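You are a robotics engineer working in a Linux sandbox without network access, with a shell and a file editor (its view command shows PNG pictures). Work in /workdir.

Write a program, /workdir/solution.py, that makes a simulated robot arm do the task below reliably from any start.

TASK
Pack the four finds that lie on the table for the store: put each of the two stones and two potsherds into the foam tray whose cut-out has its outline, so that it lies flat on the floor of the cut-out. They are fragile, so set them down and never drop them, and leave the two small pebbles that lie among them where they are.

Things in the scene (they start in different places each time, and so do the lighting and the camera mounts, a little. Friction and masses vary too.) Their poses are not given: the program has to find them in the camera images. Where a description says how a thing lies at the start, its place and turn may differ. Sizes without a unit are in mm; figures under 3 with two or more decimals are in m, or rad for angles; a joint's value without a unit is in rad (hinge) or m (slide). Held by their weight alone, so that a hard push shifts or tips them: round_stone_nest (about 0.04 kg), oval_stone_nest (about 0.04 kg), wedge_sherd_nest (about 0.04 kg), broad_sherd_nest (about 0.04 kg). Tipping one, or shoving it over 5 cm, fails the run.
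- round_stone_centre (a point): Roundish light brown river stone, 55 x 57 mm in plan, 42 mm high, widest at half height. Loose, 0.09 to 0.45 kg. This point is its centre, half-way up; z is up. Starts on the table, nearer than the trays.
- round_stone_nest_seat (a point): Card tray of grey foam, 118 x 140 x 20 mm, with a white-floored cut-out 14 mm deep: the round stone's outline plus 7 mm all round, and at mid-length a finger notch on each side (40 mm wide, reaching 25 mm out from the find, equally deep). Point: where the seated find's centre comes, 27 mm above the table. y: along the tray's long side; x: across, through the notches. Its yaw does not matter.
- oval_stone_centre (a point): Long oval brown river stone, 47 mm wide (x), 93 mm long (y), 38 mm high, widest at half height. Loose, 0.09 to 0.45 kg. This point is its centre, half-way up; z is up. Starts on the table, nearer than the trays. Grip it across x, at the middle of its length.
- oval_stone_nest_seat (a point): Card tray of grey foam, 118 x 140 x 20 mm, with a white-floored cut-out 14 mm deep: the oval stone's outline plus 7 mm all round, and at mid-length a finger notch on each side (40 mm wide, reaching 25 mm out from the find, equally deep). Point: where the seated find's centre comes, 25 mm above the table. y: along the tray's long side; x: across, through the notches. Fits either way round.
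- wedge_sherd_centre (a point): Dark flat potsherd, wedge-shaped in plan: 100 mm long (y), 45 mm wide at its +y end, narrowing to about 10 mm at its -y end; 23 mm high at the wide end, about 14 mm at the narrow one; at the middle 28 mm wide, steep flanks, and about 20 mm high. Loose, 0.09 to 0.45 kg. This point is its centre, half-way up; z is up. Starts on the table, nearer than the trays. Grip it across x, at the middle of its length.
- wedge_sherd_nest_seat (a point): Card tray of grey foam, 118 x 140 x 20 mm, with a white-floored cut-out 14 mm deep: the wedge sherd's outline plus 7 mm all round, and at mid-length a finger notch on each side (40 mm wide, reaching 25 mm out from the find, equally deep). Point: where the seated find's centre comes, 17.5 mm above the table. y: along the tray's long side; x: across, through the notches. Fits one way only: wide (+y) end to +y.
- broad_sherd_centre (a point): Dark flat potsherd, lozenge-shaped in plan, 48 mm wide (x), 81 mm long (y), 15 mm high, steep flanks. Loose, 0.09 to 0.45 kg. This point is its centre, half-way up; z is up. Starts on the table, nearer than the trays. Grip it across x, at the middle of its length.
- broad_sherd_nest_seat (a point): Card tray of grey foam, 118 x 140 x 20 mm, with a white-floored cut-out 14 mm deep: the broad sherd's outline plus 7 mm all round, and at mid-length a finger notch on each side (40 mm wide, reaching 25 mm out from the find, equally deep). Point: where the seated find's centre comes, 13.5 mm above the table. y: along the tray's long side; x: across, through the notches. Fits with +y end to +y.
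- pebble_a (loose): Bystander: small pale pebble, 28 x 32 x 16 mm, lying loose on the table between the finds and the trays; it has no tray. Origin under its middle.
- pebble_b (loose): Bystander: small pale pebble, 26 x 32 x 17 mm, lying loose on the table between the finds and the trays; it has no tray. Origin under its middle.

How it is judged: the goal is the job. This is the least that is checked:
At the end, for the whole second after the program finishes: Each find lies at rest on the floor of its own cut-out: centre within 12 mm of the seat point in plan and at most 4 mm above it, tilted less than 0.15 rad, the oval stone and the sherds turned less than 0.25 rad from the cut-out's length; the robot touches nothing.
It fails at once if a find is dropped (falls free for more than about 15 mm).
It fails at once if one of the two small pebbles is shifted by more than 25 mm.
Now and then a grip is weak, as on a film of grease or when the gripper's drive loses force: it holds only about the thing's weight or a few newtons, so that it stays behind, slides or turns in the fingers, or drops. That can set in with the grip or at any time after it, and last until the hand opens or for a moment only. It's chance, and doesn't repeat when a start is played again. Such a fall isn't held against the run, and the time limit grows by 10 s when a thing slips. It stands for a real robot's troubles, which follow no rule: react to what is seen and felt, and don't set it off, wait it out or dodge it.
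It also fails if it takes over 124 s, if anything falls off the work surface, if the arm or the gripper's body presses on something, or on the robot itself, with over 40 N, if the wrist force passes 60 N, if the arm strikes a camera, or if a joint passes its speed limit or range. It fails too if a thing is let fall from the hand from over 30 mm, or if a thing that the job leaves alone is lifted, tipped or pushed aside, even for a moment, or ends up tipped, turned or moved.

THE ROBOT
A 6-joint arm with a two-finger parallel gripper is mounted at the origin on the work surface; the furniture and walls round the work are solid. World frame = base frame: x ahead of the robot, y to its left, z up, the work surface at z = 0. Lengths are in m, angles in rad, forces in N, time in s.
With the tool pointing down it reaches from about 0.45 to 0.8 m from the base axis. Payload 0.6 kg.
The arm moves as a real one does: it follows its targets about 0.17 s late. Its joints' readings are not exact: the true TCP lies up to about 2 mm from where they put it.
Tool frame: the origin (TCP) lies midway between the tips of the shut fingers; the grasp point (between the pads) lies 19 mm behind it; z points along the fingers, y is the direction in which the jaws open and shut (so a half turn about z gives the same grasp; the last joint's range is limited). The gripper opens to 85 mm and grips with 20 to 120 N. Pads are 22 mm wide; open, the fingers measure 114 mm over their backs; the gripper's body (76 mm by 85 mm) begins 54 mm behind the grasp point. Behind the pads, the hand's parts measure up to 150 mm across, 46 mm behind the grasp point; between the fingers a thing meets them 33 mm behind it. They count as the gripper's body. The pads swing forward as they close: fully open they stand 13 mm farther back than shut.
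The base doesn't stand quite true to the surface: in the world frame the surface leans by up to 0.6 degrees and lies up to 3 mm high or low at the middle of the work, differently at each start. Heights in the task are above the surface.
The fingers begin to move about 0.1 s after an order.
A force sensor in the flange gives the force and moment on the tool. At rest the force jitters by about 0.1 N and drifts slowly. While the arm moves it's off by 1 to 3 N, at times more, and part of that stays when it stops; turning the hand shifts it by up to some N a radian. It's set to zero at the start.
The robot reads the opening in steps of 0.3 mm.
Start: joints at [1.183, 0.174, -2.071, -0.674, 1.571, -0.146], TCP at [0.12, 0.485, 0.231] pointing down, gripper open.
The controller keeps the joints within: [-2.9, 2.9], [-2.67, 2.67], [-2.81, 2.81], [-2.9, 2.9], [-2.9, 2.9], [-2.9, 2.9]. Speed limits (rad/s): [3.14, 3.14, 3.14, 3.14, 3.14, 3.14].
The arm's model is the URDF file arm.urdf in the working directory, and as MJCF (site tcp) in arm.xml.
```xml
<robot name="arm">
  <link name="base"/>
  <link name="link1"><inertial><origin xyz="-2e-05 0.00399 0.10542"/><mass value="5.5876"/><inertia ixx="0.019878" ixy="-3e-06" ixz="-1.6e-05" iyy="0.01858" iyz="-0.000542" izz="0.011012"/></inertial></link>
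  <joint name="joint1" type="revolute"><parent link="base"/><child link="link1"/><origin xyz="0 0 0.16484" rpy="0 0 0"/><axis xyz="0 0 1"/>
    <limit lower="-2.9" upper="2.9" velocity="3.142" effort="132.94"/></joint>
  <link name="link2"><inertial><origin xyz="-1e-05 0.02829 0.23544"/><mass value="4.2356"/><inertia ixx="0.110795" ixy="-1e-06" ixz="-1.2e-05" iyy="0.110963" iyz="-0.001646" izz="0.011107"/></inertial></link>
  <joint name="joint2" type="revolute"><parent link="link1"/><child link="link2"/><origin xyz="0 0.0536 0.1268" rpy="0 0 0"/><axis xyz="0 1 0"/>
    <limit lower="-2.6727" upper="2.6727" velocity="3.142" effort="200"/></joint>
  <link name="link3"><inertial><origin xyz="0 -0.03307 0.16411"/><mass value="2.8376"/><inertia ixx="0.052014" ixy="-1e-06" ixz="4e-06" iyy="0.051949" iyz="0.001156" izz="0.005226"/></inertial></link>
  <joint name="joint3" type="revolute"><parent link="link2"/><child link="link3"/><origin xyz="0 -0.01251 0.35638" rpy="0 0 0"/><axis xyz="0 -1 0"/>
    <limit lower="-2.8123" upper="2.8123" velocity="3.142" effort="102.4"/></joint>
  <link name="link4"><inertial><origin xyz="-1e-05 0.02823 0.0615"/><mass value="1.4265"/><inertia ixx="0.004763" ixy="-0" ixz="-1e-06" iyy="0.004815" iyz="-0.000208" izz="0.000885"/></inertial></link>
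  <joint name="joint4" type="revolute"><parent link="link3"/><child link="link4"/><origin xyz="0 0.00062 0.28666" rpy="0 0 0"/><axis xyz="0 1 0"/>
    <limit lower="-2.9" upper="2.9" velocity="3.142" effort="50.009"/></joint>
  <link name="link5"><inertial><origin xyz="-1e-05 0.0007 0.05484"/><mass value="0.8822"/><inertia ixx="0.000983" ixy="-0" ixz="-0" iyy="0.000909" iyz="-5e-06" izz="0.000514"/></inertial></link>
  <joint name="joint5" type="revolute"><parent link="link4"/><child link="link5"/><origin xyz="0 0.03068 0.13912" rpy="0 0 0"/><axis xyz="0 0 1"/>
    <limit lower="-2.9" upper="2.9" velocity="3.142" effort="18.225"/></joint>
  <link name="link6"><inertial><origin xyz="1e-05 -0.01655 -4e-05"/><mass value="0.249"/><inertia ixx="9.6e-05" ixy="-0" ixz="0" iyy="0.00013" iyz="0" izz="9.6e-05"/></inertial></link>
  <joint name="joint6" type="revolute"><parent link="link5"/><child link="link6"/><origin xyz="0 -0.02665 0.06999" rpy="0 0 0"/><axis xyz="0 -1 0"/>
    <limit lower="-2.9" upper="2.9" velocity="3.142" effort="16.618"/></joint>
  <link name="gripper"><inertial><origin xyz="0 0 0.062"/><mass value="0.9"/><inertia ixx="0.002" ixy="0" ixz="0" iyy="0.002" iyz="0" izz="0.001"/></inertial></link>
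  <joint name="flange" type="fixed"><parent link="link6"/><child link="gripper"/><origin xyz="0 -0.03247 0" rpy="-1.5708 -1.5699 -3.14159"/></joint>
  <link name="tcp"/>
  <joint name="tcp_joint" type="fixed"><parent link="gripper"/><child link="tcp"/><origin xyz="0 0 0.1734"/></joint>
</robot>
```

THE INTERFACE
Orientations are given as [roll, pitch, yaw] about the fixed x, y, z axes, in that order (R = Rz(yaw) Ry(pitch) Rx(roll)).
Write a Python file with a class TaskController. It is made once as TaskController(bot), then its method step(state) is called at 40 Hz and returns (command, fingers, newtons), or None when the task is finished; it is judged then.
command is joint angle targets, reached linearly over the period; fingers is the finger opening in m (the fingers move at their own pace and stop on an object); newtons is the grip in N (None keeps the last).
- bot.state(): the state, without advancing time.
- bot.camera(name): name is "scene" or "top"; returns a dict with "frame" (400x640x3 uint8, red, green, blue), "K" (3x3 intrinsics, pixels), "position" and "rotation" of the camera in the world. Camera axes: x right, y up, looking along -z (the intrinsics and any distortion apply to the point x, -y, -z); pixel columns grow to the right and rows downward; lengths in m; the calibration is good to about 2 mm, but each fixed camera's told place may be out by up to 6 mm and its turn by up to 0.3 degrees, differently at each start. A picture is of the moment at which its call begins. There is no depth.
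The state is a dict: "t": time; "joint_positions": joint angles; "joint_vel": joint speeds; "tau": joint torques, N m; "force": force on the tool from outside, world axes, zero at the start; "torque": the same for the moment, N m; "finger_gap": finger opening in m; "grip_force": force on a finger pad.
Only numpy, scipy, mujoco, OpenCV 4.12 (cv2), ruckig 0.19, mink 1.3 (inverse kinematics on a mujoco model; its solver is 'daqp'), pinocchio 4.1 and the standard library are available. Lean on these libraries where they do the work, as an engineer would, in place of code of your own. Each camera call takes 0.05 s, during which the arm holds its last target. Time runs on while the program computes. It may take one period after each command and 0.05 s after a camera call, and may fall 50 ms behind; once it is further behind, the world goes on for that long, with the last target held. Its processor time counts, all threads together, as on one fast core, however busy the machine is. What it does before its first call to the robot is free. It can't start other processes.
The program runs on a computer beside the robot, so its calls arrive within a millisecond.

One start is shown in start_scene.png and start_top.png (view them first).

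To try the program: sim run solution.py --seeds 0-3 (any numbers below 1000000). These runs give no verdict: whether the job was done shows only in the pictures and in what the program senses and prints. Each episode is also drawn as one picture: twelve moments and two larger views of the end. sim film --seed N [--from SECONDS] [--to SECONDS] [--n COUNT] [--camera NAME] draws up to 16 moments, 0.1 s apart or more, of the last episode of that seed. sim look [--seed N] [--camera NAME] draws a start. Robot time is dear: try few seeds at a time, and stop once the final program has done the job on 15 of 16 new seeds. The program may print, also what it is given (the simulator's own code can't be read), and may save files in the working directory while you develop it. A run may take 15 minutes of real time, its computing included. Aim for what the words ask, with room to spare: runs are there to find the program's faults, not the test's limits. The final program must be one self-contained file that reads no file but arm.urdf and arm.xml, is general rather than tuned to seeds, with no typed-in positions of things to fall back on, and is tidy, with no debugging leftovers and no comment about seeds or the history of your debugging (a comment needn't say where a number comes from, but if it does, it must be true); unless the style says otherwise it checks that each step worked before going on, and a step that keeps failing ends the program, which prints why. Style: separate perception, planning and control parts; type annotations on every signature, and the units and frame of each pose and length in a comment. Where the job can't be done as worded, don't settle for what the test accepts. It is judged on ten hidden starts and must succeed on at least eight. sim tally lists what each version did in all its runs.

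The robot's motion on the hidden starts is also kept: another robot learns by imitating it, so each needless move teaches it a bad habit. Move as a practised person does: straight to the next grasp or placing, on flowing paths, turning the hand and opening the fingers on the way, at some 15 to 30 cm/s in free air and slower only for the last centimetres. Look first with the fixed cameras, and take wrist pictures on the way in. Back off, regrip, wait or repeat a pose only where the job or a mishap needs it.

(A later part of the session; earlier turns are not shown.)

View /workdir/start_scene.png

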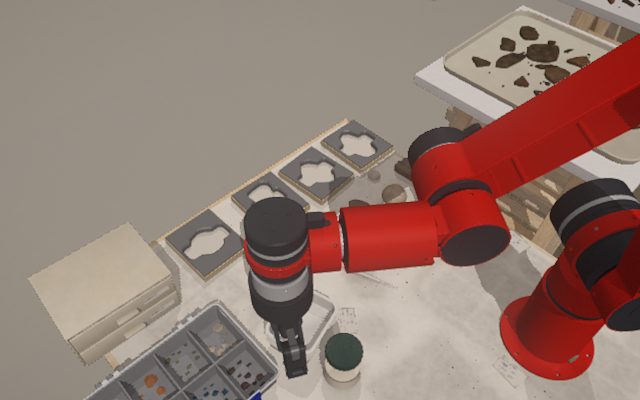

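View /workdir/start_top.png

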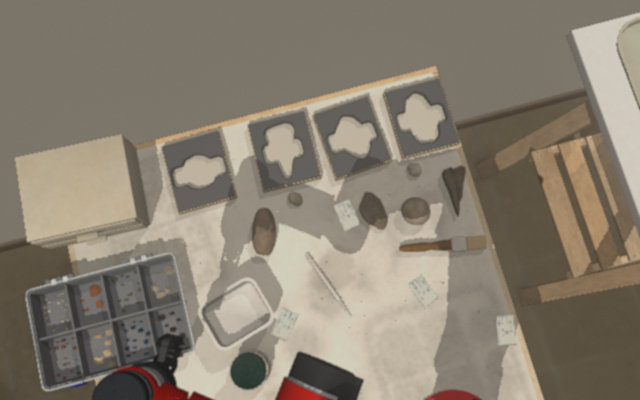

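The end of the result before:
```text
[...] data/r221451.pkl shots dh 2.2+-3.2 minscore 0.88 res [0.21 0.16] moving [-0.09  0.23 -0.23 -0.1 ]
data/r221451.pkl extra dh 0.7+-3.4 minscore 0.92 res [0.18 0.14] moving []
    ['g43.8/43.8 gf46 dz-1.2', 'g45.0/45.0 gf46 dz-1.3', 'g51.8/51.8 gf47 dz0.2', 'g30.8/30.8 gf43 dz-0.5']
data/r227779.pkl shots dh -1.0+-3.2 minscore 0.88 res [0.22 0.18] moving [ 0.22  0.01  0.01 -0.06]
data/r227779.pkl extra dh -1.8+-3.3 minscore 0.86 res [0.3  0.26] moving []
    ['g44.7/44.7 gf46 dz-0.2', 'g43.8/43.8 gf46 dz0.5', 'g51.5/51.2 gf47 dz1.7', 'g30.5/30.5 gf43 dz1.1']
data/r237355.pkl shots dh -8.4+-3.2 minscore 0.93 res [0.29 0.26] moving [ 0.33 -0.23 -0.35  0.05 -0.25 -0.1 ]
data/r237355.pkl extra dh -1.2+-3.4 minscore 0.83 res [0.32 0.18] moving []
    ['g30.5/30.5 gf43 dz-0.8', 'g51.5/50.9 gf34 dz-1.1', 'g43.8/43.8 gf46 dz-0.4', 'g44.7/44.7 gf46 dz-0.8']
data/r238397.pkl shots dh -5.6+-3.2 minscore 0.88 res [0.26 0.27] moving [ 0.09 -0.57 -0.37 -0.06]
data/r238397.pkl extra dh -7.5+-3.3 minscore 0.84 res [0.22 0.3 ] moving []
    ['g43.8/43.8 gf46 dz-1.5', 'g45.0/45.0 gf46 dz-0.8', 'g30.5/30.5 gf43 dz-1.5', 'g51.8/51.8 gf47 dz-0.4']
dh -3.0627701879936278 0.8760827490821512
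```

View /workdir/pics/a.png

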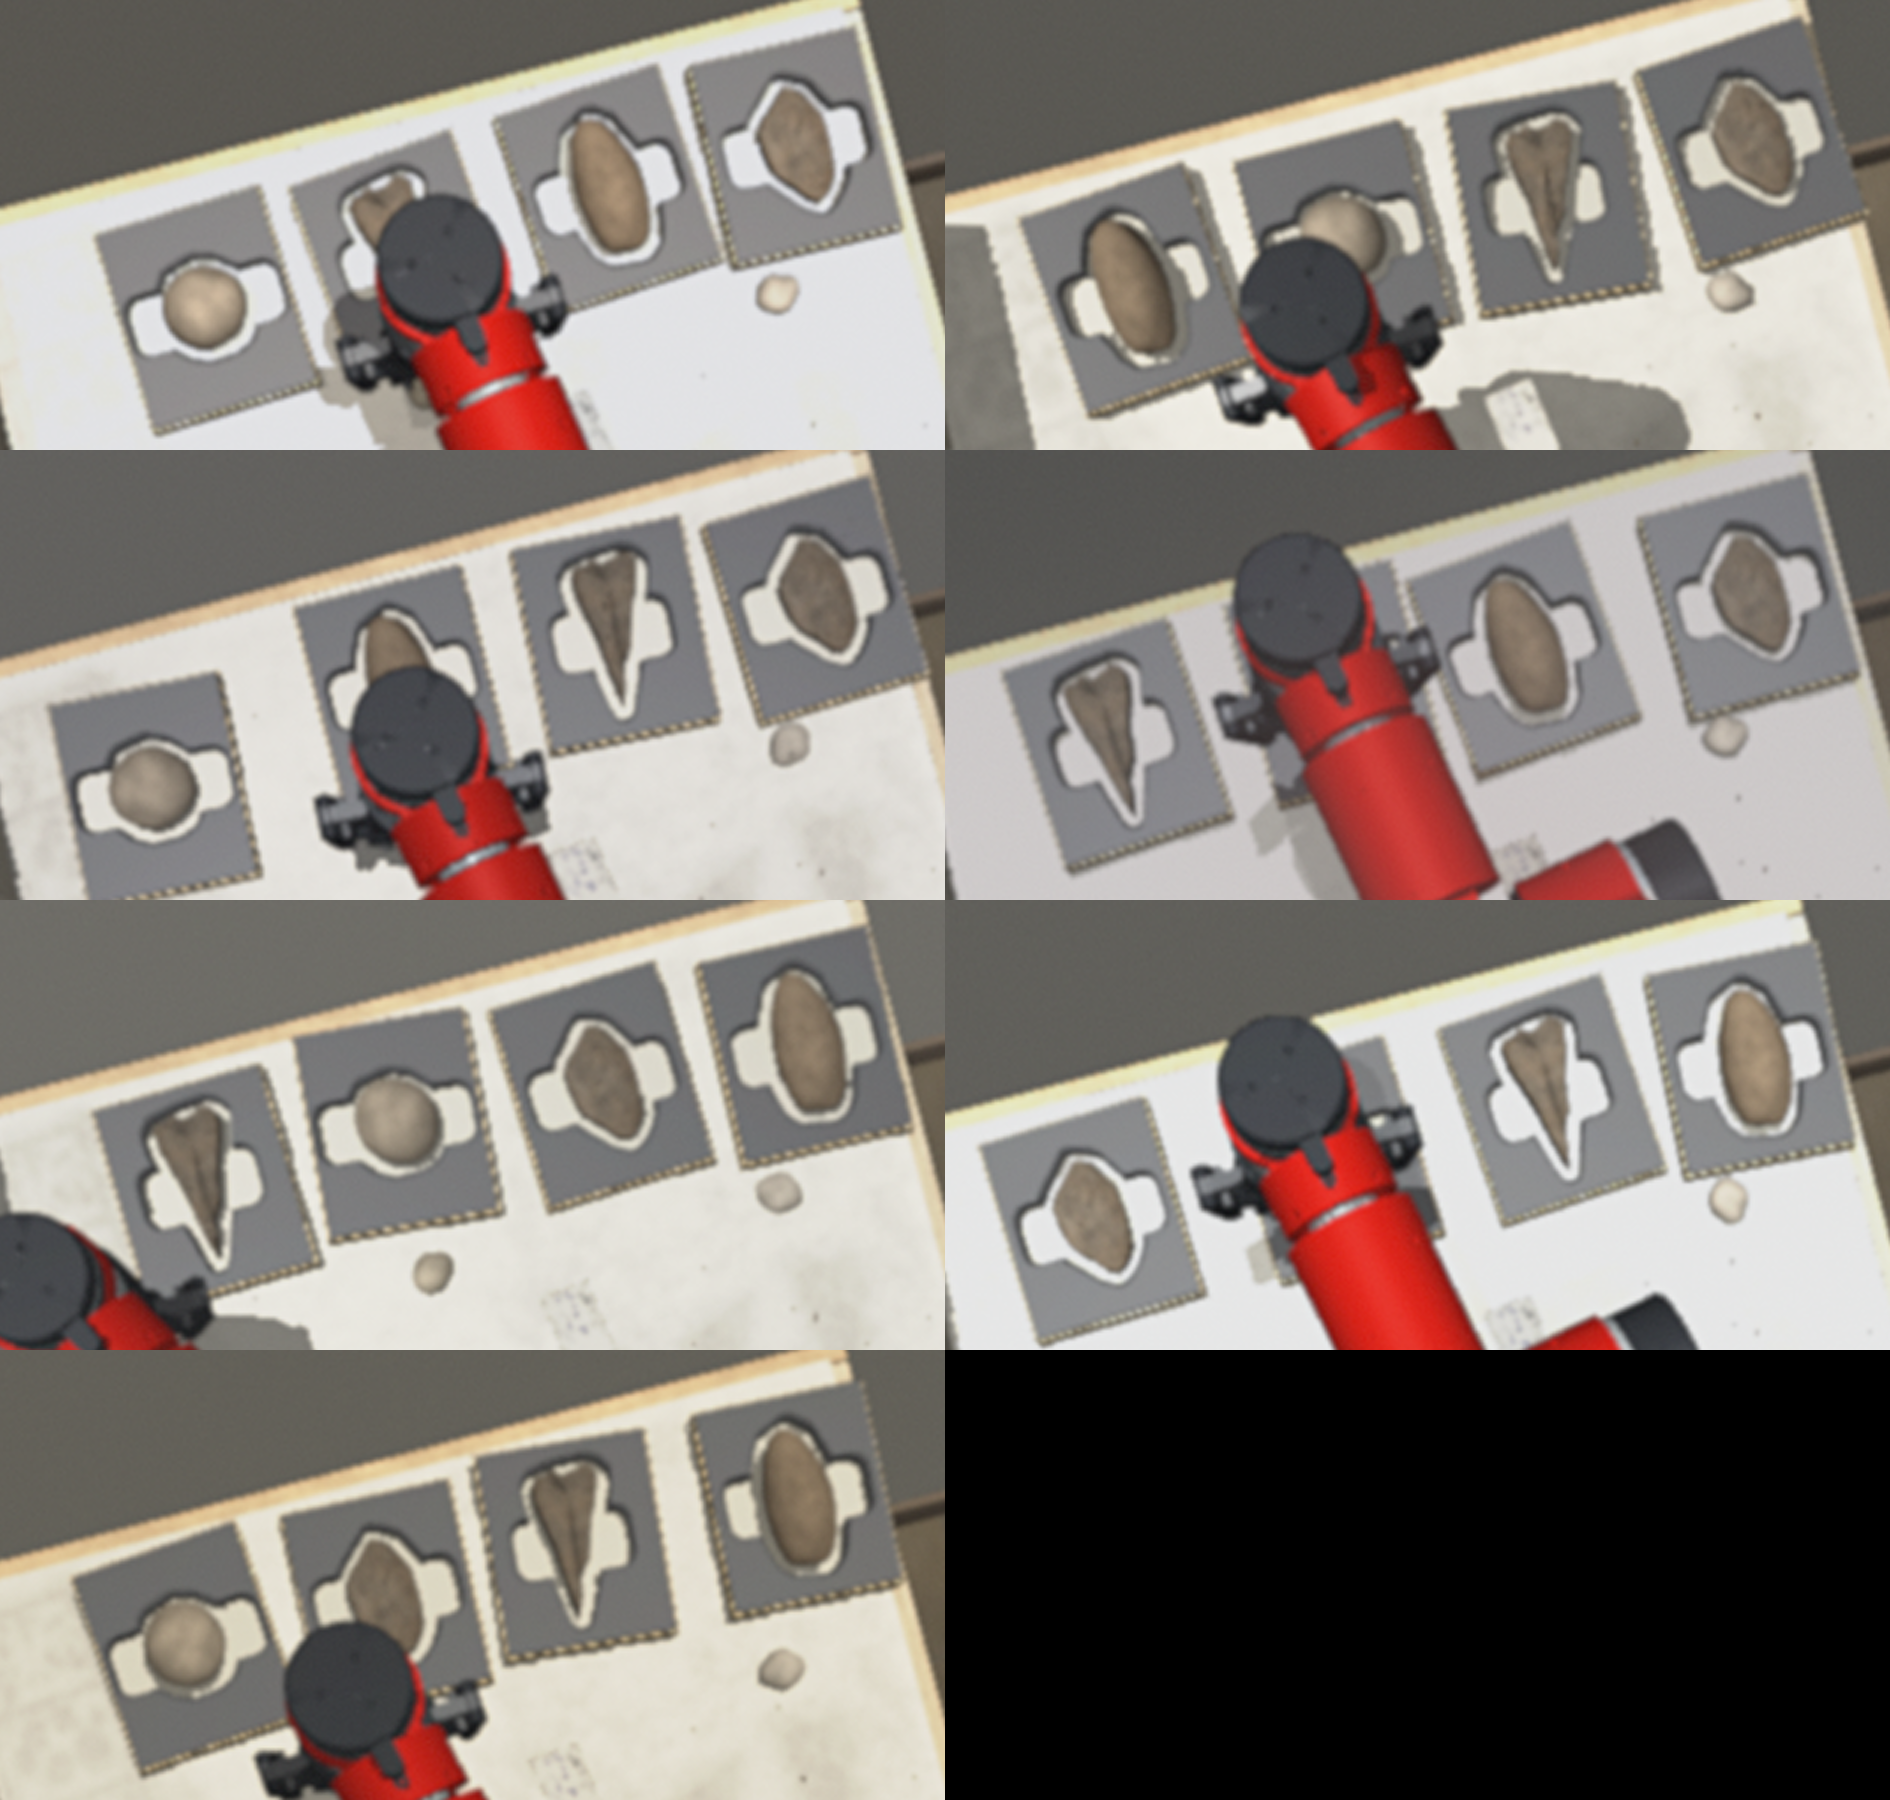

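```bash
cd /workdir; python - <<'E'
from ed import *
rep("CAP_HEIGHT = 0.2800 ","CAP_HEIGHT = 0.2770 ")
rep("better imagined than missed\n","better imagined than missed\nMIN_CAP_SCORE = 0.7                    # the cap's rim is an exact circle\nMAX_MISFIT = 0.0055                    # m; beyond it a find may be leaning on its cut-out's rim\n")
rep("CUTOUT_PLAY = 0.007         # m between a find and the wall of its cut-out\n","")
rep("""        if match.score < MIN_SCORE:
            return False""","""        if match.score < MIN_CAP_SCORE:
            return False""")
rep("spot) < 0.22","spot) < 0.25")
rep("top of the wall at each point\n","top of the wall at each point\n    tolerance: float = 0.0014  # m, by which the real outline may differ\n")
rep("    pitch, width = 0.0005, 0.0014  # m: spacing of the samples, tolerance of a match\n","    pitch = 0.0005  # m between samples\n")
rep("""        support = np.minimum(strength @ np.exp(-0.5 * ((offsets[:, None] - offsets) / width) ** 2), 1)
""","""        nearness = np.exp(-0.5 * ((offsets[:, None] - offsets) / edges.tolerance) ** 2)
        support = np.minimum(strength @ nearness, 1)
""")
rep("np.tile(wall, (len(points), 1)))","np.tile(wall, (len(points), 1)), 0.0015 if kind.flat else 0.002)")
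rep("        self.felt_floor = False  # it touched down at the depth of the cut-out's floor\n","")
rep("self.laid = False        #","self.laid = False       #");rep("self.confirmed = False   #","self.confirmed = False  #")
rep("""    def misfit(self""","""    def judge(self, find: Match | None) -> None:
        \"\"\"Take in a fresh sighting of the find, or its absence.\"\"\"
        self.find = find
        self.laid = self.confirmed = find is not None and self.misfit(find.pose) < MAX_MISFIT

    def misfit(self""")
between("                find = job.find_pattern.fit(view, job.find.pose, TRAY_FLOOR)","    def _locate_trays","""                find = self._fit_find(view, job, job.find.pose)
                job.judge(find if find.score > MIN_SCORE else None)

    def extent(self) -> Array:
        \"\"\"The convex polygon (m, seen frame) round the trays and the finds.\"\"\"
        shapes = [place(box(*TRAY_SIZE), job.tray.pose) for job in self.jobs]
        shapes += [place(job.kind.outline, job.find.pose) for job in self.jobs]
        return cv2.convexHull(np.vstack(shapes).astype(np.float32))[:, 0]

""")
rep("""            previous, job.find = job.find, found.get(job)
            if job.find is None or job.find is not previous:
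                self._judge(job)
""","""            if job not in found or found[job] is not job.find:
                job.judge(found.get(job))
""")
between("        for other in self.jobs:\n            if depth_inside(place(box","    def _locate_pebbles",'''        base = self._support(job.kind, match.pose) if match.score > MIN_SCORE / 2 else 0.0
        return job.find_pattern.fit(view, match.pose, base) if base else match

    def _support(self, kind: Kind, pose: Array) -> float:
        """The height (m above the table) of a find's underside at its centre, at a plan pose (seen frame)."""
        underside = place(0.85 * resample(kind.outline, 0.008)[0], pose)
        levels = np.zeros(len(underside))
        for job in self.jobs:
            over = depth_inside(place(box(*TRAY_SIZE), job.tray.pose), underside) > 0
            if over.any():
                sunk = depth_inside(place(job.kind.cutout, job.tray.pose), underside) > 0
                levels[over] = np.where(sunk, TRAY_FLOOR, TRAY_TOP)[over]
        highest = cv2.convexHull(underside[levels == levels.max()].astype(np.float32))[:, 0]
        balanced = len(highest) > 2 and depth_inside(highest, [pose[:2]])[0] > 0
        return float(levels.max() if balanced else (levels.max() + levels.min()) / 2)

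''')
# planning
rep("""obstacles: list[Obstacle], ground: float, end_speed: float = 0.0) -> Route:""","""obstacles: list[Obstacle], area: Array, ground: float,
               end_speed: float = 0.0) -> Route:""")
rep("""    ground is the TCP's world z (m) at which the hand or its load would touch the table, and
    end_speed (m/s) the speed at which the hand is still sinking at the goal.""","""    area is the surveyed polygon (m), ground the TCP's world z (m) at which the hand or its load
    would touch the table, and end_speed (m/s) the speed at which the hand still sinks at the goal.""")
between("    nearest = np.full(len(spots), np.inf)","    from_start, from_goal","""    for obstacle in obstacles:
        near = depth_inside(obstacle.outline, spots) > -HAND_RADIUS
        tops[near] = np.maximum(tops[near], obstacle.top)
""")
rep("tops[(nearest > 0.06) &","tops[(depth_inside(area, spots) < -0.02) &")
between("def plan_lookout","    for spot in sorted(places",'''def plan_lookout(view: View, kinematics: Kinematics, hand: Array, joints: Array, spots: Array,
                 area: Array, height: float) -> Array | None:
    """The nearest hand pose at a world z (m) that leaves plan points in the camera's sight.

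    It lies over the surveyed polygon area; that and spots are in m, seen frame.
    """
    bearing = np.arctan2(hand[1], hand[0])
    places = np.array([rotate([radius, 0.0], bearing + angle) for radius in (0.45, 0.52, 0.59)
                       for angle in np.linspace(-0.8, 0.8, 17)])
    places = places[depth_inside(area, places) > 0]
''')
between("# --------------------------------------------------------------------------------------- control",None,'''# --------------------------------------------------------------------------------------- control

PERIOD = 0.025       # s
FIRM_GRIP = 45.0     # N
LIGHT_GRIP = 20.0    # N, lets a tilted find swivel flat as it is set down
TOUCH_FORCE = 2.5    # N, the rise in upward force that tells of a touch
BUMP_FORCE = 7.0     # N, likewise while moving fast
ENTRY_SPEED = 0.035  # m/s, past the rim of a cut-out
TOUCH_SPEED = 0.014  # m/s, onto a surface
SLIP_GAP = 0.002     # m of change in the opening that tell of a slip
EMPTY_GAP = 0.003    # m, the opening below which the fingers hold nothing


class Mishap(Exception):
    """A step went wrong in a way that a fresh look and another try may mend."""


class Failure(Exception):
    """The job cannot be finished."""


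class Arm:
    """Streams hand poses and finger orders to the robot and watches what it feels."""

    def __init__(self, state: State, kinematics: Kinematics) -> None:
        self._kinematics = kinematics
        self.joints = np.array(state["joint_positions"])  # rad, the last targets
        self.target = kinematics.hand_pose(self.joints)   # the hand pose last ordered
        self.opening = FULL_OPENING                       # m, last ordered
        self.held: float | None = None                    # m, the opening on the find in hand
        self.secure_at = self.target[:2]                  # m, world: where the grip last felt unchanged
        self.slipped = False                              # the find in hand may have moved
        self._grip = FIRM_GRIP                            # N, last ordered
        self._upward: deque[float] = deque(maxlen=20)     # N, recent upward forces on the tool
        self.sense(state)

    def sense(self, state: State) -> None:
        """Take in the newest readings."""
        self.pose = self._kinematics.hand_pose(np.asarray(state["joint_positions"]))  # measured
        self.gap = float(state["finger_gap"])      # m
        self.squeeze = float(state["grip_force"])  # N
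        self._upward.append(float(state["force"][2]))

    def push(self, baseline: float | None = None) -> float:
        """The upward force (N) above a baseline, by default that of a moment ago."""
        return float(np.mean(list(self._upward)[-2:]) - (self._baseline() if baseline is None else baseline))

    def _baseline(self) -> float:
        return float(np.median(list(self._upward)[:14]))

    def tick(self, target: Array | None = None) -> Steps[None]:
        """One control period towards a hand pose, or at rest."""
        if target is not None:
            self.target = target.copy()
            self.joints = self._kinematics.solve(target, self.joints)
        yield self.joints, self.opening, self._grip
        if self.held is not None:
            if self.gap < EMPTY_GAP:
                raise Mishap("it slipped out of the fingers")
            steady = abs(self.gap - self.held) < SLIP_GAP
            self.slipped |= not steady or self.squeeze < self._grip / 3
            self.secure_at = self.pose[:2] if steady else self.secure_at

    def settle(self, tolerance: float) -> Steps[None]:
        """Let the arm come within a distance (m) of its target."""
        for _ in range(20):
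            if np.linalg.norm((self.pose - self.target)[:3]) < tolerance:
                return
            yield from self.tick()

    def stop(self, rise: float = 0.0) -> Steps[None]:
        """Stop sinking at once, and stand a distance (m) above the present height."""
        yield from self.tick(np.r_[self.target[:2], self.pose[2] + rise, self.target[3]])

    def feel_down(self, surface: float, lowest: float, insist: float) -> Steps[bool]:
        """Sink until something is touched (True) or the TCP is at the world z lowest (m).

        The touch is expected at or below the world z surface (m). Above that, it takes the force
        insist (N) to stop the hand.
        """
        spot, baseline = self.target[:2].copy(), None
        while self.pose[2] > lowest + 0.001:
            if baseline is None and self.push() > TOUCH_FORCE:
                baseline, self._grip = self._baseline(), LIGHT_GRIP
            force = 0.0 if baseline is None else self.push(baseline)
            if force > (insist if self.pose[2] > surface else TOUCH_FORCE):
                return True
            if self.target[2] < self.pose[2] - 0.02:
                return True
            speed = np.interp(self.target[2], (surface - 0.001, surface + 0.003), (TOUCH_SPEED, ENTRY_SPEED))
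            height = self.target[2] - (TOUCH_SPEED if force > 1.0 else speed) * PERIOD
            # Friction leaves the arm a little short of its target, so aim past it by as much.
            lead = np.clip(0.8 * (spot - self.pose[:2]), -0.002, 0.002)
            yield from self.tick(np.r_[spot + lead, max(height, lowest - 0.002), self.target[3]])
        return False

    def begin_closing(self) -> Steps[None]:
        """Order the fingers shut."""
        self.opening, self._grip = 0.0, FIRM_GRIP
        yield from self.tick()

    def finish_closing(self, width: float) -> Steps[bool]:
        """Wait for the fingers to stop on a find of about this width (m); False if the grip is weak."""
        gaps: deque[float] = deque(maxlen=8)
        for _ in range(40):
            yield from self.tick()
            gaps.append(self.gap)
            if self.gap < width / 2:
                raise Mishap("the fingers closed on nothing")
            firm = self.squeeze > FIRM_GRIP / 2
            window = 4 if firm else 8
            if len(gaps) >= window and np.ptp(list(gaps)[-window:]) < 0.0004:
                break
        if abs(self.gap - width) > 0.012:
            raise Mishap(f"the fingers stopped at {self.gap * 1000:.0f} mm, not {width * 1000:.0f} mm")
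        if firm:
            self.held, self.slipped = self.gap, False
        return firm

    def begin_opening(self, opening: float) -> Steps[None]:
        """Order the fingers to let go, up to an opening (m)."""
        self.held, self.opening = None, min(opening, FULL_OPENING)
        yield from self.tick()

    def finish_opening(self) -> Steps[None]:
        """Wait for the fingers to reach their opening, or to stop against something beside them."""
        for _ in range(40):
            if self.gap > self.opening - 0.002:
                return
            yield from self.tick()
        if self.squeeze > LIGHT_GRIP / 2:
            raise Failure("the fingers do not let go")


# ------------------------------------------------------------------------------------------ task

MAX_TRIES = 5             # per find
RELEASE_MARGIN = 0.004    # m, by which each finger opens inside its notch
STONE_TIP_HEIGHT = 0.008  # m above its support, the fingertips on a stone
SHERD_TIP_HEIGHT = 0.002  # m, likewise on a sherd
TABLE_DOUBT = 0.008       # m, how far the table may lie from where it is expected
FLOOR_DOUBT = 0.005       # m, likewise a cut-out's floor, reckoned from where the find was lifted
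SLIP_HEADROOM = 0.03      # m, kept in addition under a find that may be dangling
SEATING_FORCE = 9.0       # N, the most with which a find that touches early is pressed down
LOOKOUT_HEIGHT = 0.09     # m above the table


class TaskController:
    """Packs the finds one by one, checking each by touch and then by sight."""

    def __init__(self, bot: Any) -> None:
        cv2.setNumThreads(1)
        self._bot = bot
        self._kinematics, self._scene, self._registration = Kinematics(), Scene(), Registration()
        self._arm = Arm(bot.state(), self._kinematics)
        self._home = self._arm.target.copy()  # hand pose from which the whole work is in sight
        self._table = 0.0                     # m, world z of the table as last felt
        self._area = np.empty((0, 2))         # m, seen frame: polygon round the work, free of clutter
        self._view = self._picture()
        self._steps = self._run()

    def step(self, state: State) -> Command | None:
        """The next command, or None at the end."""
        self._arm.sense(state)
        return next(self._steps, None)

    def _run(self) -> Steps[None]:
        jobs = self._scene.jobs
        try:
            self._scene.survey(self._view)
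            self._require_all()
            self._area = self._scene.extent()
            while not all(job.confirmed for job in jobs):
                waiting = [job for job in jobs if not job.laid]
                if waiting and all(job.find for job in waiting):
                    yield from self._pack_next(waiting)
                else:
                    yield from self._inspect([job.tray.pose[:2] for job in jobs if job.find is None
                                              or job.laid and not job.confirmed])
            print("All four finds lie in their cut-outs.")
        except Failure as failure:
            print(f"Stopped: {failure}.")

    def _require_all(self) -> None:
        missing = [f"the {job.kind.name}'s tray" for job in self._scene.jobs if job.tray is None]
        missing = missing or [f"the {job.kind.name}" for job in self._scene.jobs if job.find is None]
        if missing:
            raise Failure(f"the camera cannot find {' or '.join(missing)}")

    def _picture(self) -> View:
        joints = np.array(self._bot.state()["joint_positions"])
        return View(self._bot.camera("top"), joints, self._kinematics)

    def _glance(self) -> None:
        """Take a picture, improve the registration and check the laid finds in sight."""
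        self._view = self._picture()
        self._registration.observe(self._view)
        self._scene.confirm(self._view)

    def _world(self, match: Match) -> Array:
        """A match's plan pose in the world frame."""
        return self._registration.to_world(self._view, match.pose, self._table)

    def _obstacles(self, but: Job | None = None) -> list[Obstacle]:
        """Everything surveyed, except one job's find."""
        things = [(PEBBLE, pebble) for pebble in self._scene.pebbles]
        things += [(job.kind, job.find) for job in self._scene.jobs if job.find and job is not but]
        trays = [(job.kind.cutout, self._world(job.tray)) for job in self._scene.jobs]
        return ([Obstacle(place(kind.outline, self._world(match)), match.base + kind.height) for kind, match in things]
                + [Obstacle(place(box(*TRAY_SIZE), pose), TRAY_TOP, place(hole, pose)) for hole, pose in trays])

    def _pack_next(self, waiting: list[Job]) -> Steps[None]:
        arm, grips = self._arm, {}
        for job in waiting:
            beside = [obstacle for obstacle in self._obstacles(job) if obstacle.top > job.find.base]
            grips[job] = plan_grip(job.kind, self._world(job.find), self._world(job.tray), arm.target[3], beside)
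        job = plan_order(arm.target, grips)[0]
        job.tries += 1
        if job.tries > MAX_TRIES:
            raise Failure(f"the {job.kind.name} is not in its cut-out after {MAX_TRIES} tries")
        arm.secure_at = grips[job].pick[:2]
        try:
            yield from self._reach(job, grips[job])
            yield from self._grasp(job, grips[job])
            yield from self._put(job, grips[job])
        except Mishap as mishap:
            print(f"{job.kind.name}: {mishap}; looking again.")
            arm.held = None
            if arm.opening == 0.0 and arm.gap > EMPTY_GAP:  # a bad grip, with the find not yet lifted
                yield from arm.begin_opening(max(arm.gap + 2 * RELEASE_MARGIN, grips[job].opening))
                yield from arm.finish_opening()
            job.judge(None)
            yield from self._inspect([arm.secure_at, (arm.secure_at + arm.pose[:2]) / 2], survey=True)

    def _move(self, route: Route, opening: float | None = None, aim: Match | None = None) -> Steps[bool]:
        """Follow a route, setting the fingers' opening (m) on the way; True if it ends on a bump.

        aim is the thing that the route leads to. If the camera is not yet registered near there,
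        that is done on the way in.
        """
        arm, time, next_look, raised = self._arm, 0.0, route.arrives - 0.4, False
        planned = self._world(aim)[:2] if aim else None
        while time < route.duration:
            time += PERIOD
            under_way = np.linalg.norm(arm.pose[:2] - route.start[:2]) > 0.01 or time > route.arrives
            if opening is not None and under_way:
                arm.opening = opening
            if arm.held is not None and arm.slipped and not raised and time < route.arrives - 0.3:
                route.amend(upward(SLIP_HEADROOM), time)
                raised = True
            if aim and time > next_look and not self._registration.covers(planned):
                self._view, next_look = self._picture(), time + 0.1
                if self._registration.observe(self._view):
                    route.amend(np.r_[self._world(aim)[:2] - planned, 0, 0], time)
                    aim = None
                elif not self._registration.stations and time > route.arrives - 0.15:
                    raise Failure("the camera cannot make out the wrist, so it cannot guide the hand")
            yield from arm.tick(route.at(time))
            if time > route.arrives - 0.3 and arm.target[2] < arm.pose[2] and arm.push() > BUMP_FORCE:
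                return True
        return False

    def _reach(self, job: Job, grip: Grip) -> Steps[None]:
        """Bring the open fingers down on both sides of a find."""
        arm, flat, base = self._arm, job.kind.flat, job.find.base
        setback = pad_setback(grip.opening)
        swing = setback - pad_setback(grip.width)  # m that the tips sink as they close
        ground = self._table - setback             # world z of the TCP with the tips on the table
        # The tips feel for the table beside a thin sherd, and feel their way where room is short.
        cramped = base > 0 or grip.room < 0.003
        feeling = flat or cramped
        if flat:
            lowest = ground + (base - 0.002 if base else -2 * TABLE_DOUBT)
        else:
            lowest = ground + base + STONE_TIP_HEIGHT + swing
        height = ground + (TRAY_TOP if cramped else 0.0) + TABLE_DOUBT + 0.004 if feeling else lowest
        route = plan_route(arm.target, np.insert(grip.pick, 2, max(height, lowest)), self._obstacles(),
                           self._area, self._table, ENTRY_SPEED if feeling else 0.0)
        if (yield from self._move(route, grip.opening, job.find)):
            yield from arm.stop(0.003)
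            raise Mishap("a finger met something on the way down")
        surface = ground + (TRAY_TOP + 0.003 if cramped else TABLE_DOUBT - 0.002)
        if feeling and (yield from arm.feel_down(surface, lowest, TOUCH_FORCE + 1.0)):
            level = arm.pose[2] - ground  # m above the table
            yield from arm.stop(swing + SHERD_TIP_HEIGHT)
            if not base and level < TABLE_DOUBT + 0.002:
                self._table += level
            elif level > base + job.kind.height * (0.85 if flat else 0.55):
                raise Mishap("a finger landed on something beside it")
        yield from arm.settle(0.003)

    def _grasp(self, job: Job, grip: Grip) -> Steps[None]:
        """Close on the find, and once more if the grip feels weak."""
        arm = self._arm
        yield from arm.begin_closing()
        self._glance()
        if not (yield from arm.finish_closing(grip.width)):
            print(f"{job.kind.name}: the grip feels weak; gripping again.")
            yield from arm.begin_opening(grip.opening)
            yield from arm.finish_opening()
            yield from arm.begin_closing()
            if not (yield from arm.finish_closing(grip.width)):
                raise Mishap("the grip stays weak")

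    def _put(self, job: Job, grip: Grip) -> Steps[None]:
        """Carry the find in hand to its cut-out, set it down and let go."""
        arm = self._arm
        ground = arm.pose[2] - job.find.base  # world z of the TCP with the find on the table
        floor = ground + TRAY_FLOOR
        goal = np.r_[place(grip.middle, self._world(job.tray)), ground + TRAY_TOP + 0.006, grip.put[2]]
        route = plan_route(arm.target, goal, self._obstacles(job), self._area, ground, ENTRY_SPEED)
        if (yield from self._move(route, aim=job.tray)):
            yield from arm.tick(np.insert(np.delete(goal, 2), 2, arm.pose[2] + 0.003))
            yield from arm.settle(0.002)
        touched = yield from arm.feel_down(floor + FLOOR_DOUBT, floor - 0.025, SEATING_FORCE)
        yield from arm.stop()
        if not touched:
            raise Failure(f"there is no floor under the {job.kind.name} to set it down on")
        miss, slipped = arm.pose[2] - floor, arm.slipped
        job.laid, job.find = True, Match(job.tray.pose, MIN_SCORE + 0.01, TRAY_FLOOR + max(miss, 0.0))
        yield from arm.begin_opening(max(arm.gap, arm.held) + 2 * RELEASE_MARGIN)
        self._glance()
        yield from arm.finish_opening()
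        if abs(miss) > FLOOR_DOUBT:
            print(f"{job.kind.name}: it touched down {miss * 1000:+.0f} mm from the floor's depth; looking.")
            yield from self._inspect([job.tray.pose[:2]])

    def _inspect(self, centres: list[Array], survey: bool = False) -> Steps[None]:
        """Move out of the camera's way to some plan positions (m), and look.

        Everything is surveyed afresh if that is asked for, or if a find is not where it should be.
        """
        arm, jobs = self._arm, self._scene.jobs
        spots = np.vstack([centre + ellipse(size, size)[::3] for centre in centres for size in (0.05, 0.135)])
        lookout = plan_lookout(self._view, self._kinematics, arm.target, arm.joints, spots, self._area,
                               self._table + LOOKOUT_HEIGHT)
        for pose in [self._home] if lookout is None else [lookout, self._home]:
            route = plan_route(arm.target, pose, self._obstacles(), self._area, self._table)
            if (yield from self._move(route)):
                raise Failure("the hand met something on its way to look")
            yield from arm.settle(0.005)
            self._glance()
            if survey or not all(job.find for job in jobs):
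                self._scene.survey(self._view)
            if all(job.find for job in jobs):
                return
        self._require_all()
''')
rep("        miss, slipped = arm.pose[2] - floor, arm.slipped\n","        miss = arm.pose[2] - floor\n")
rep("from collections.abc import Generator, Iterable","from collections.abc import Generator");rep("dataclass, field","dataclass")
save()
E
sed -i "s/'floor',j.felt_floor,//;s/^SCENE=True/SCENE=False/" dev.py
export OPENBLAS_NUM_THREADS=1
for s in $(seq 100 139); do sim look --seed $s --camera top >/dev/null; done
cat > tl.py <<'E'
import sys,glob;sys.argv=['','solution']
from tp import *
L=[load(s) for s in range(16)];base=dict(L[0]['top']);base['position']=np.mean([d['top']['position'] for d in L],0);base['rotation']=np.mean([d['top']['rotation'] for d in L],0)
q=L[0]['state']['joint_positions'];C=[(s,d['top']) for s,d in enumerate(L)]
for f in ['start_top.png']+sorted(glob.glob('pics/look_1??.png')): C.append((f,dict(base,frame=cv2.imread(f)[...,::-1].copy())))
ims=[]
for n,c in C:
    v=S.View(c,q,kin);sc=S.Scene();sc.survey(v)
    if not all(j.find for j in sc.jobs): print(n,'MISSING',[(bool(j.tray),bool(j.find)) for j in sc.jobs]);ims.append((0,draw(c,sc)));continue
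    fs=[];room=[]
    for j in sc.jobs:
        ms=[j.find_pattern.fit(v,p) for p in j.find_pattern.candidates(v,6)]
        fs.append(max(m.score for m in ms if min(np.linalg.norm(m.pose[:2]-o.find.pose[:2]) for o in sc.jobs)>.03))
        ob=[S.Obstacle(S.place(S.PEBBLE.outline,p.pose),.017) for p in sc.pebbles]+[S.Obstacle(S.place(o.kind.outline,o.find.pose),o.kind.height) for o in sc.jobs if o is not j]+[S.Obstacle(S.place(S.box(*S.TRAY_SIZE),o.tray.pose),.02) for o in sc.jobs]
        room.append(S.plan_grip(j.kind,j.find.pose,j.tray.pose,-1.3,ob).room*1e3)
    yaw=max(abs(S.wrap(m.pose[2]+1.31,2*np.pi)) for j in sc.jobs[2:] for m in(j.find,j.tray))
    print(n,'T%.2f'%min(j.tray.score for j in sc.jobs),'F',np.round([j.find.score for j in sc.jobs],2),'false',np.round(fs,2),'P',np.round([p.score for p in sc.pebbles],2),'room',np.round(room,1),'yaw %.1f'%yaw,'base',max(j.find.base for j in sc.jobs))
    ims.append((min([j.find.score for j in sc.jobs]+[j.tray.score for j in sc.jobs]+[.3+min(room)/20]),draw(c,sc)))
ims=[i for _,i in sorted(ims,key=lambda e:e[0])][:9]
cv2.imwrite('pics/a.png',np.vstack([np.hstack(ims[i:i+3]) for i in(0,3,6)])[...,::-1])
E
python tl.py
```

View /workdir/pics/a.png

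```text
0 T0.79 F [0.91 0.95 0.9  0.95] false [0.51 0.54 0.63 0.51] P [0.98 0.92] room [9. 9. 9. 9.] yaw 0.5 base 0.0
1 T0.81 F [0.94 0.98 0.93 0.95] false [0.5  0.51 0.64 0.55] P [0.92 0.91] room [9. 9. 9. 9.] yaw 0.1 base 0.0
2 T0.72 F [0.94 0.96 0.93 0.94] false [0.62 0.59 0.69 0.49] P [0.83 0.77] room [9. 9. 9. 9.] yaw 0.4 base 0.0
3 T0.74 F [0.88 0.94 0.89 0.96] false [0.51 0.48 0.61 0.56] P [0.87 0.85] room [9. 9. 9. 9.] yaw 0.5 base 0.0
4 T0.81 F [0.92 0.97 0.94 0.96] false [0.56 0.54 0.61 0.53] P [0.92 0.88] room [9. 9. 9. 9.] yaw 0.4 base 0.0
5 T0.83 F [0.94 0.96 0.91 0.93] false [0.56 0.56 0.65 0.54] P [0.95 0.79] room [9. 9. 9. 9.] yaw 0.3 base 0.0
6 T0.84 F [0.95 0.95 0.96 0.95] false [0.65 0.53 0.6  0.55] P [0.94 0.66] room [9. 9. 9. 9.] yaw 0.2 base 0.0
7 T0.81 F [0.94 0.96 0.94 0.98] false [0.5  0.48 0.62 0.5 ] P [0.95 0.89] room [9. 9. 9. 9.] yaw 0.2 base 0.0
8 T0.78 F [0.92 0.93 0.93 0.96] false [0.57 0.46 0.64 0.52] P [0.89 0.85] room [9. 9. 9. 9.] yaw 0.2 base 0.0
9 T0.84 F [0.82 0.97 0.95 0.96] false [0.51 0.5  0.63 0.54] P [0.91 0.9 ] room [9.  9.  9.  3.5] yaw 0.7 base 0.0
10 T0.79 F [0.89 0.97 0.94 0.96] false [0.55 0.47 0.61 0.51] P [0.94 0.79] room [9. 9. 9. 9.] yaw 0.2 base 0.0
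11 T0.78 F [0.91 0.95 0.93 0.94] false [0.56 0.6  0.64 0.58] P [0.93 0.67] room [9. 9. 9. 9.] yaw 0.3 base 0.0
12 T0.75 F [0.89 0.97 0.94 0.95] false [0.52 0.45 0.64 0.59] P [0.93 0.87] room [9. 9. 9. 9.] yaw 0.1 base 0.0
13 T0.75 F [0.96 0.94 0.95 0.96] false [0.52 0.63 0.63 0.56] P [0.97 0.92] room [9. 9. 9. 9.] yaw 0.2 base 0.0
14 T0.79 F [0.77 0.94 0.94 0.96] false [0.53 0.63 0.57 0.47] P [0.96 0.78] room [9. 9. 9. 9.] yaw 0.4 base 0.0
15 T0.84 F [0.94 0.97 0.97 0.95] false [0.52 0.52 0.62 0.45] P [0.98 0.83] room [9.  9.  4.8 9. ] yaw 0.3 base 0.0
start_top.png MISSING [(True, True), (True, True), (True, False), (True, True)]
```

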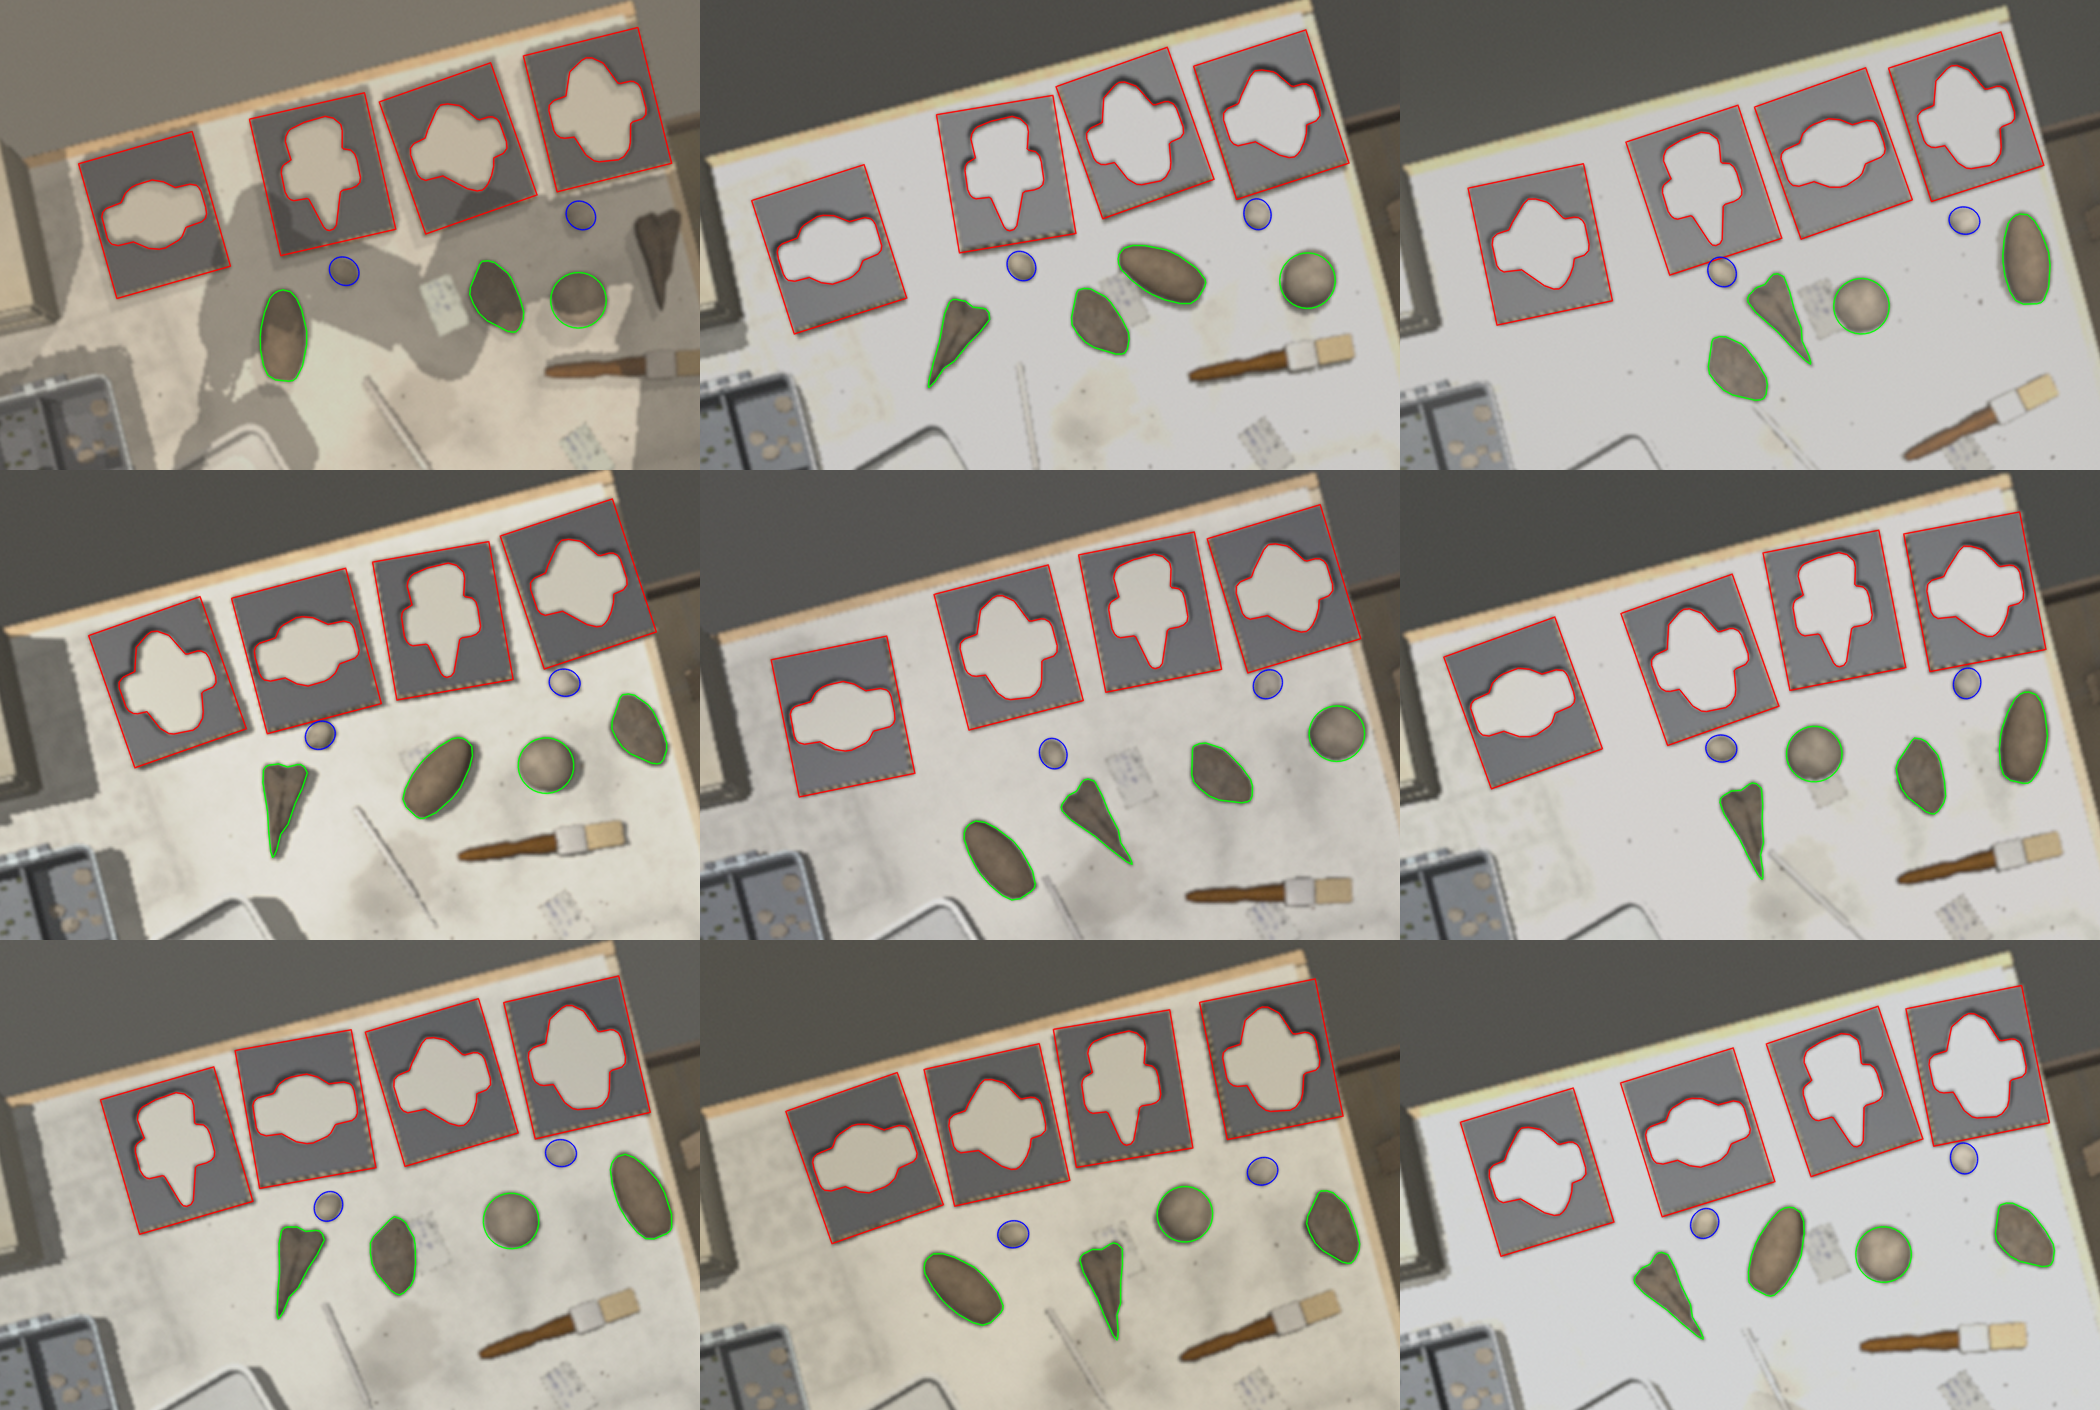

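```bash
cd /workdir; ls pics | head -30; sim look --seed 100 --camera top; export OPENBLAS_NUM_THREADS=1; cat > t2.py <<'E'
import sys,glob;sys.argv=['','solution']
from tp import *
L=[load(s) for s in range(16)];base=dict(L[0]['top']);base['position']=np.mean([d['top']['position'] for d in L],0);base['rotation']=np.mean([d['top']['rotation'] for d in L],0)
q=L[0]['state']['joint_positions']
for c in(dict(base,frame=cv2.imread('start_top.png')[...,::-1].copy()),L[2]['top'],L[14]['top']):
  v=S.View(c,q,kin);sc=S.Scene()
  for j in sc.jobs:
    o=[]
    for p in j.find_pattern.candidates(v,6)[::2]:
        m=j.find_pattern.fit(v,p);P=S.place(.6*j.find_pattern.edges.points,m.pose);col=v.sample(np.c_[P,P[:,0]*0+.015][None])[0]
        o.append('(%.2f,%.2f) %.2f c%.2f'%(*m.pose[:2],m.score,np.median((col[:,0]-col[:,2])/col.mean(1))))
    print(j.kind.name[:5],*o,sep=' | ')
E
python t2.py
```

```text
a.png
e_scene.png
e_top.png
film_21_0.png
film_22_0.png
film_28_1.png
film_28_2.png
film_28_3.png
film_28_4.png
film_28_5.png
film_28_6.png
look_1.png
look_10.png
look_11.png
look_12.png
look_13.png
look_14.png
look_15.png
look_16.png
look_17.png
look_18.png
look_19.png
look_2.png
look_20.png
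look_21.png
look_22.png
look_23.png
look_24.png
look_25.png
look_26.png
picture: /workdir/pics/look_44.png
round | (0.42,0.04) 0.96 c0.26 | (0.37,0.33) 0.45 c0.35 | (0.61,0.21) 0.42 c0.08 | (0.23,0.43) 0.36 c0.13 | (0.28,0.64) 0.47 c0.05 | (0.31,0.55) 0.40 c0.05
oval  | (0.38,0.34) 0.83 c0.33 | (0.43,0.13) 0.61 c0.24 | (0.27,0.62) 0.47 c0.04 | (0.21,0.65) 0.46 c0.04 | (0.21,0.42) 0.44 c0.13 | (0.46,-0.03) 0.44 c0.25
wedge | (0.22,0.54) 0.54 c0.05 | (0.57,0.50) 0.49 c0.40 | (0.60,0.39) 0.48 c0.39 | (0.46,-0.04) 0.85 c0.27 | (0.70,0.06) 0.41 c0.26 | (0.66,0.21) 0.41 c0.25
broad | (0.42,0.13) 0.96 c0.24 | (0.37,0.34) 0.59 c0.34 | (0.28,0.65) 0.48 c0.05 | (0.25,0.61) 0.46 c0.04 | (0.25,0.53) 0.48 c0.05 | (0.17,0.66) 0.43 c0.04
round | (0.42,0.07) 0.94 c0.23 | (0.40,0.19) 0.60 c0.33 | (0.59,0.29) 0.62 c0.00 | (0.56,0.43) 0.58 c0.01 | (0.46,-0.02) 0.52 c0.26 | (0.52,0.21) 0.54 c-0.01
oval  | (0.41,0.18) 0.83 c0.33 | (0.46,-0.01) 0.62 c0.25 | (0.40,0.33) 0.53 c0.24 | (0.26,0.65) 0.59 c-0.02 | (0.22,0.52) 0.41 c-0.02 | (0.21,0.44) 0.45 c0.06
wedge | (0.30,0.65) 0.62 c-0.02 | (0.38,0.34) 0.93 c0.27 | (0.27,0.64) 0.69 c-0.02 | (0.51,0.18) 0.53 c0.00 | (0.64,0.32) 0.42 c0.28 | (0.63,0.37) 0.43 c0.30
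broad | (0.46,-0.02) 0.94 c0.26 | (0.39,0.34) 0.54 c0.25 | (0.42,0.18) 0.62 c0.33 | (0.26,0.65) 0.44 c-0.02 | (0.42,0.07) 0.50 c0.23 | (0.19,0.64) 0.49 c-0.02
round | (0.46,-0.01) 0.77 c0.23 | (0.38,0.33) 0.44 c0.26 | (0.62,0.16) 0.52 c-0.01 | (0.60,0.23) 0.47 c-0.01 | (0.25,0.57) 0.50 c-0.02 | (0.56,0.08) 0.53 c-0.01
oval  | (0.39,0.23) 0.79 c0.33 | (0.38,0.34) 0.58 c0.25 | (0.46,0.13) 0.42 c0.24 | (0.26,0.63) 0.51 c-0.02 | (0.61,0.21) 0.40 c-0.01 | (0.25,0.56) 0.63 c-0.02
wedge | (0.43,0.11) 0.94 c0.26 | (0.29,0.65) 0.57 c-0.02 | (0.24,0.66) 0.51 c-0.02 | (0.43,0.61) 0.52 c0.17 | (0.69,0.09) 0.46 c0.33 | (0.67,0.19) 0.42 c0.23
broad | (0.38,0.34) 0.96 c0.26 | (0.40,0.24) 0.64 c0.33 | (0.46,0.13) 0.41 c0.25 | (0.19,0.66) 0.44 c-0.01 | (0.57,0.37) 0.40 c-0.01 | (0.58,0.30) 0.47 c-0.01
```

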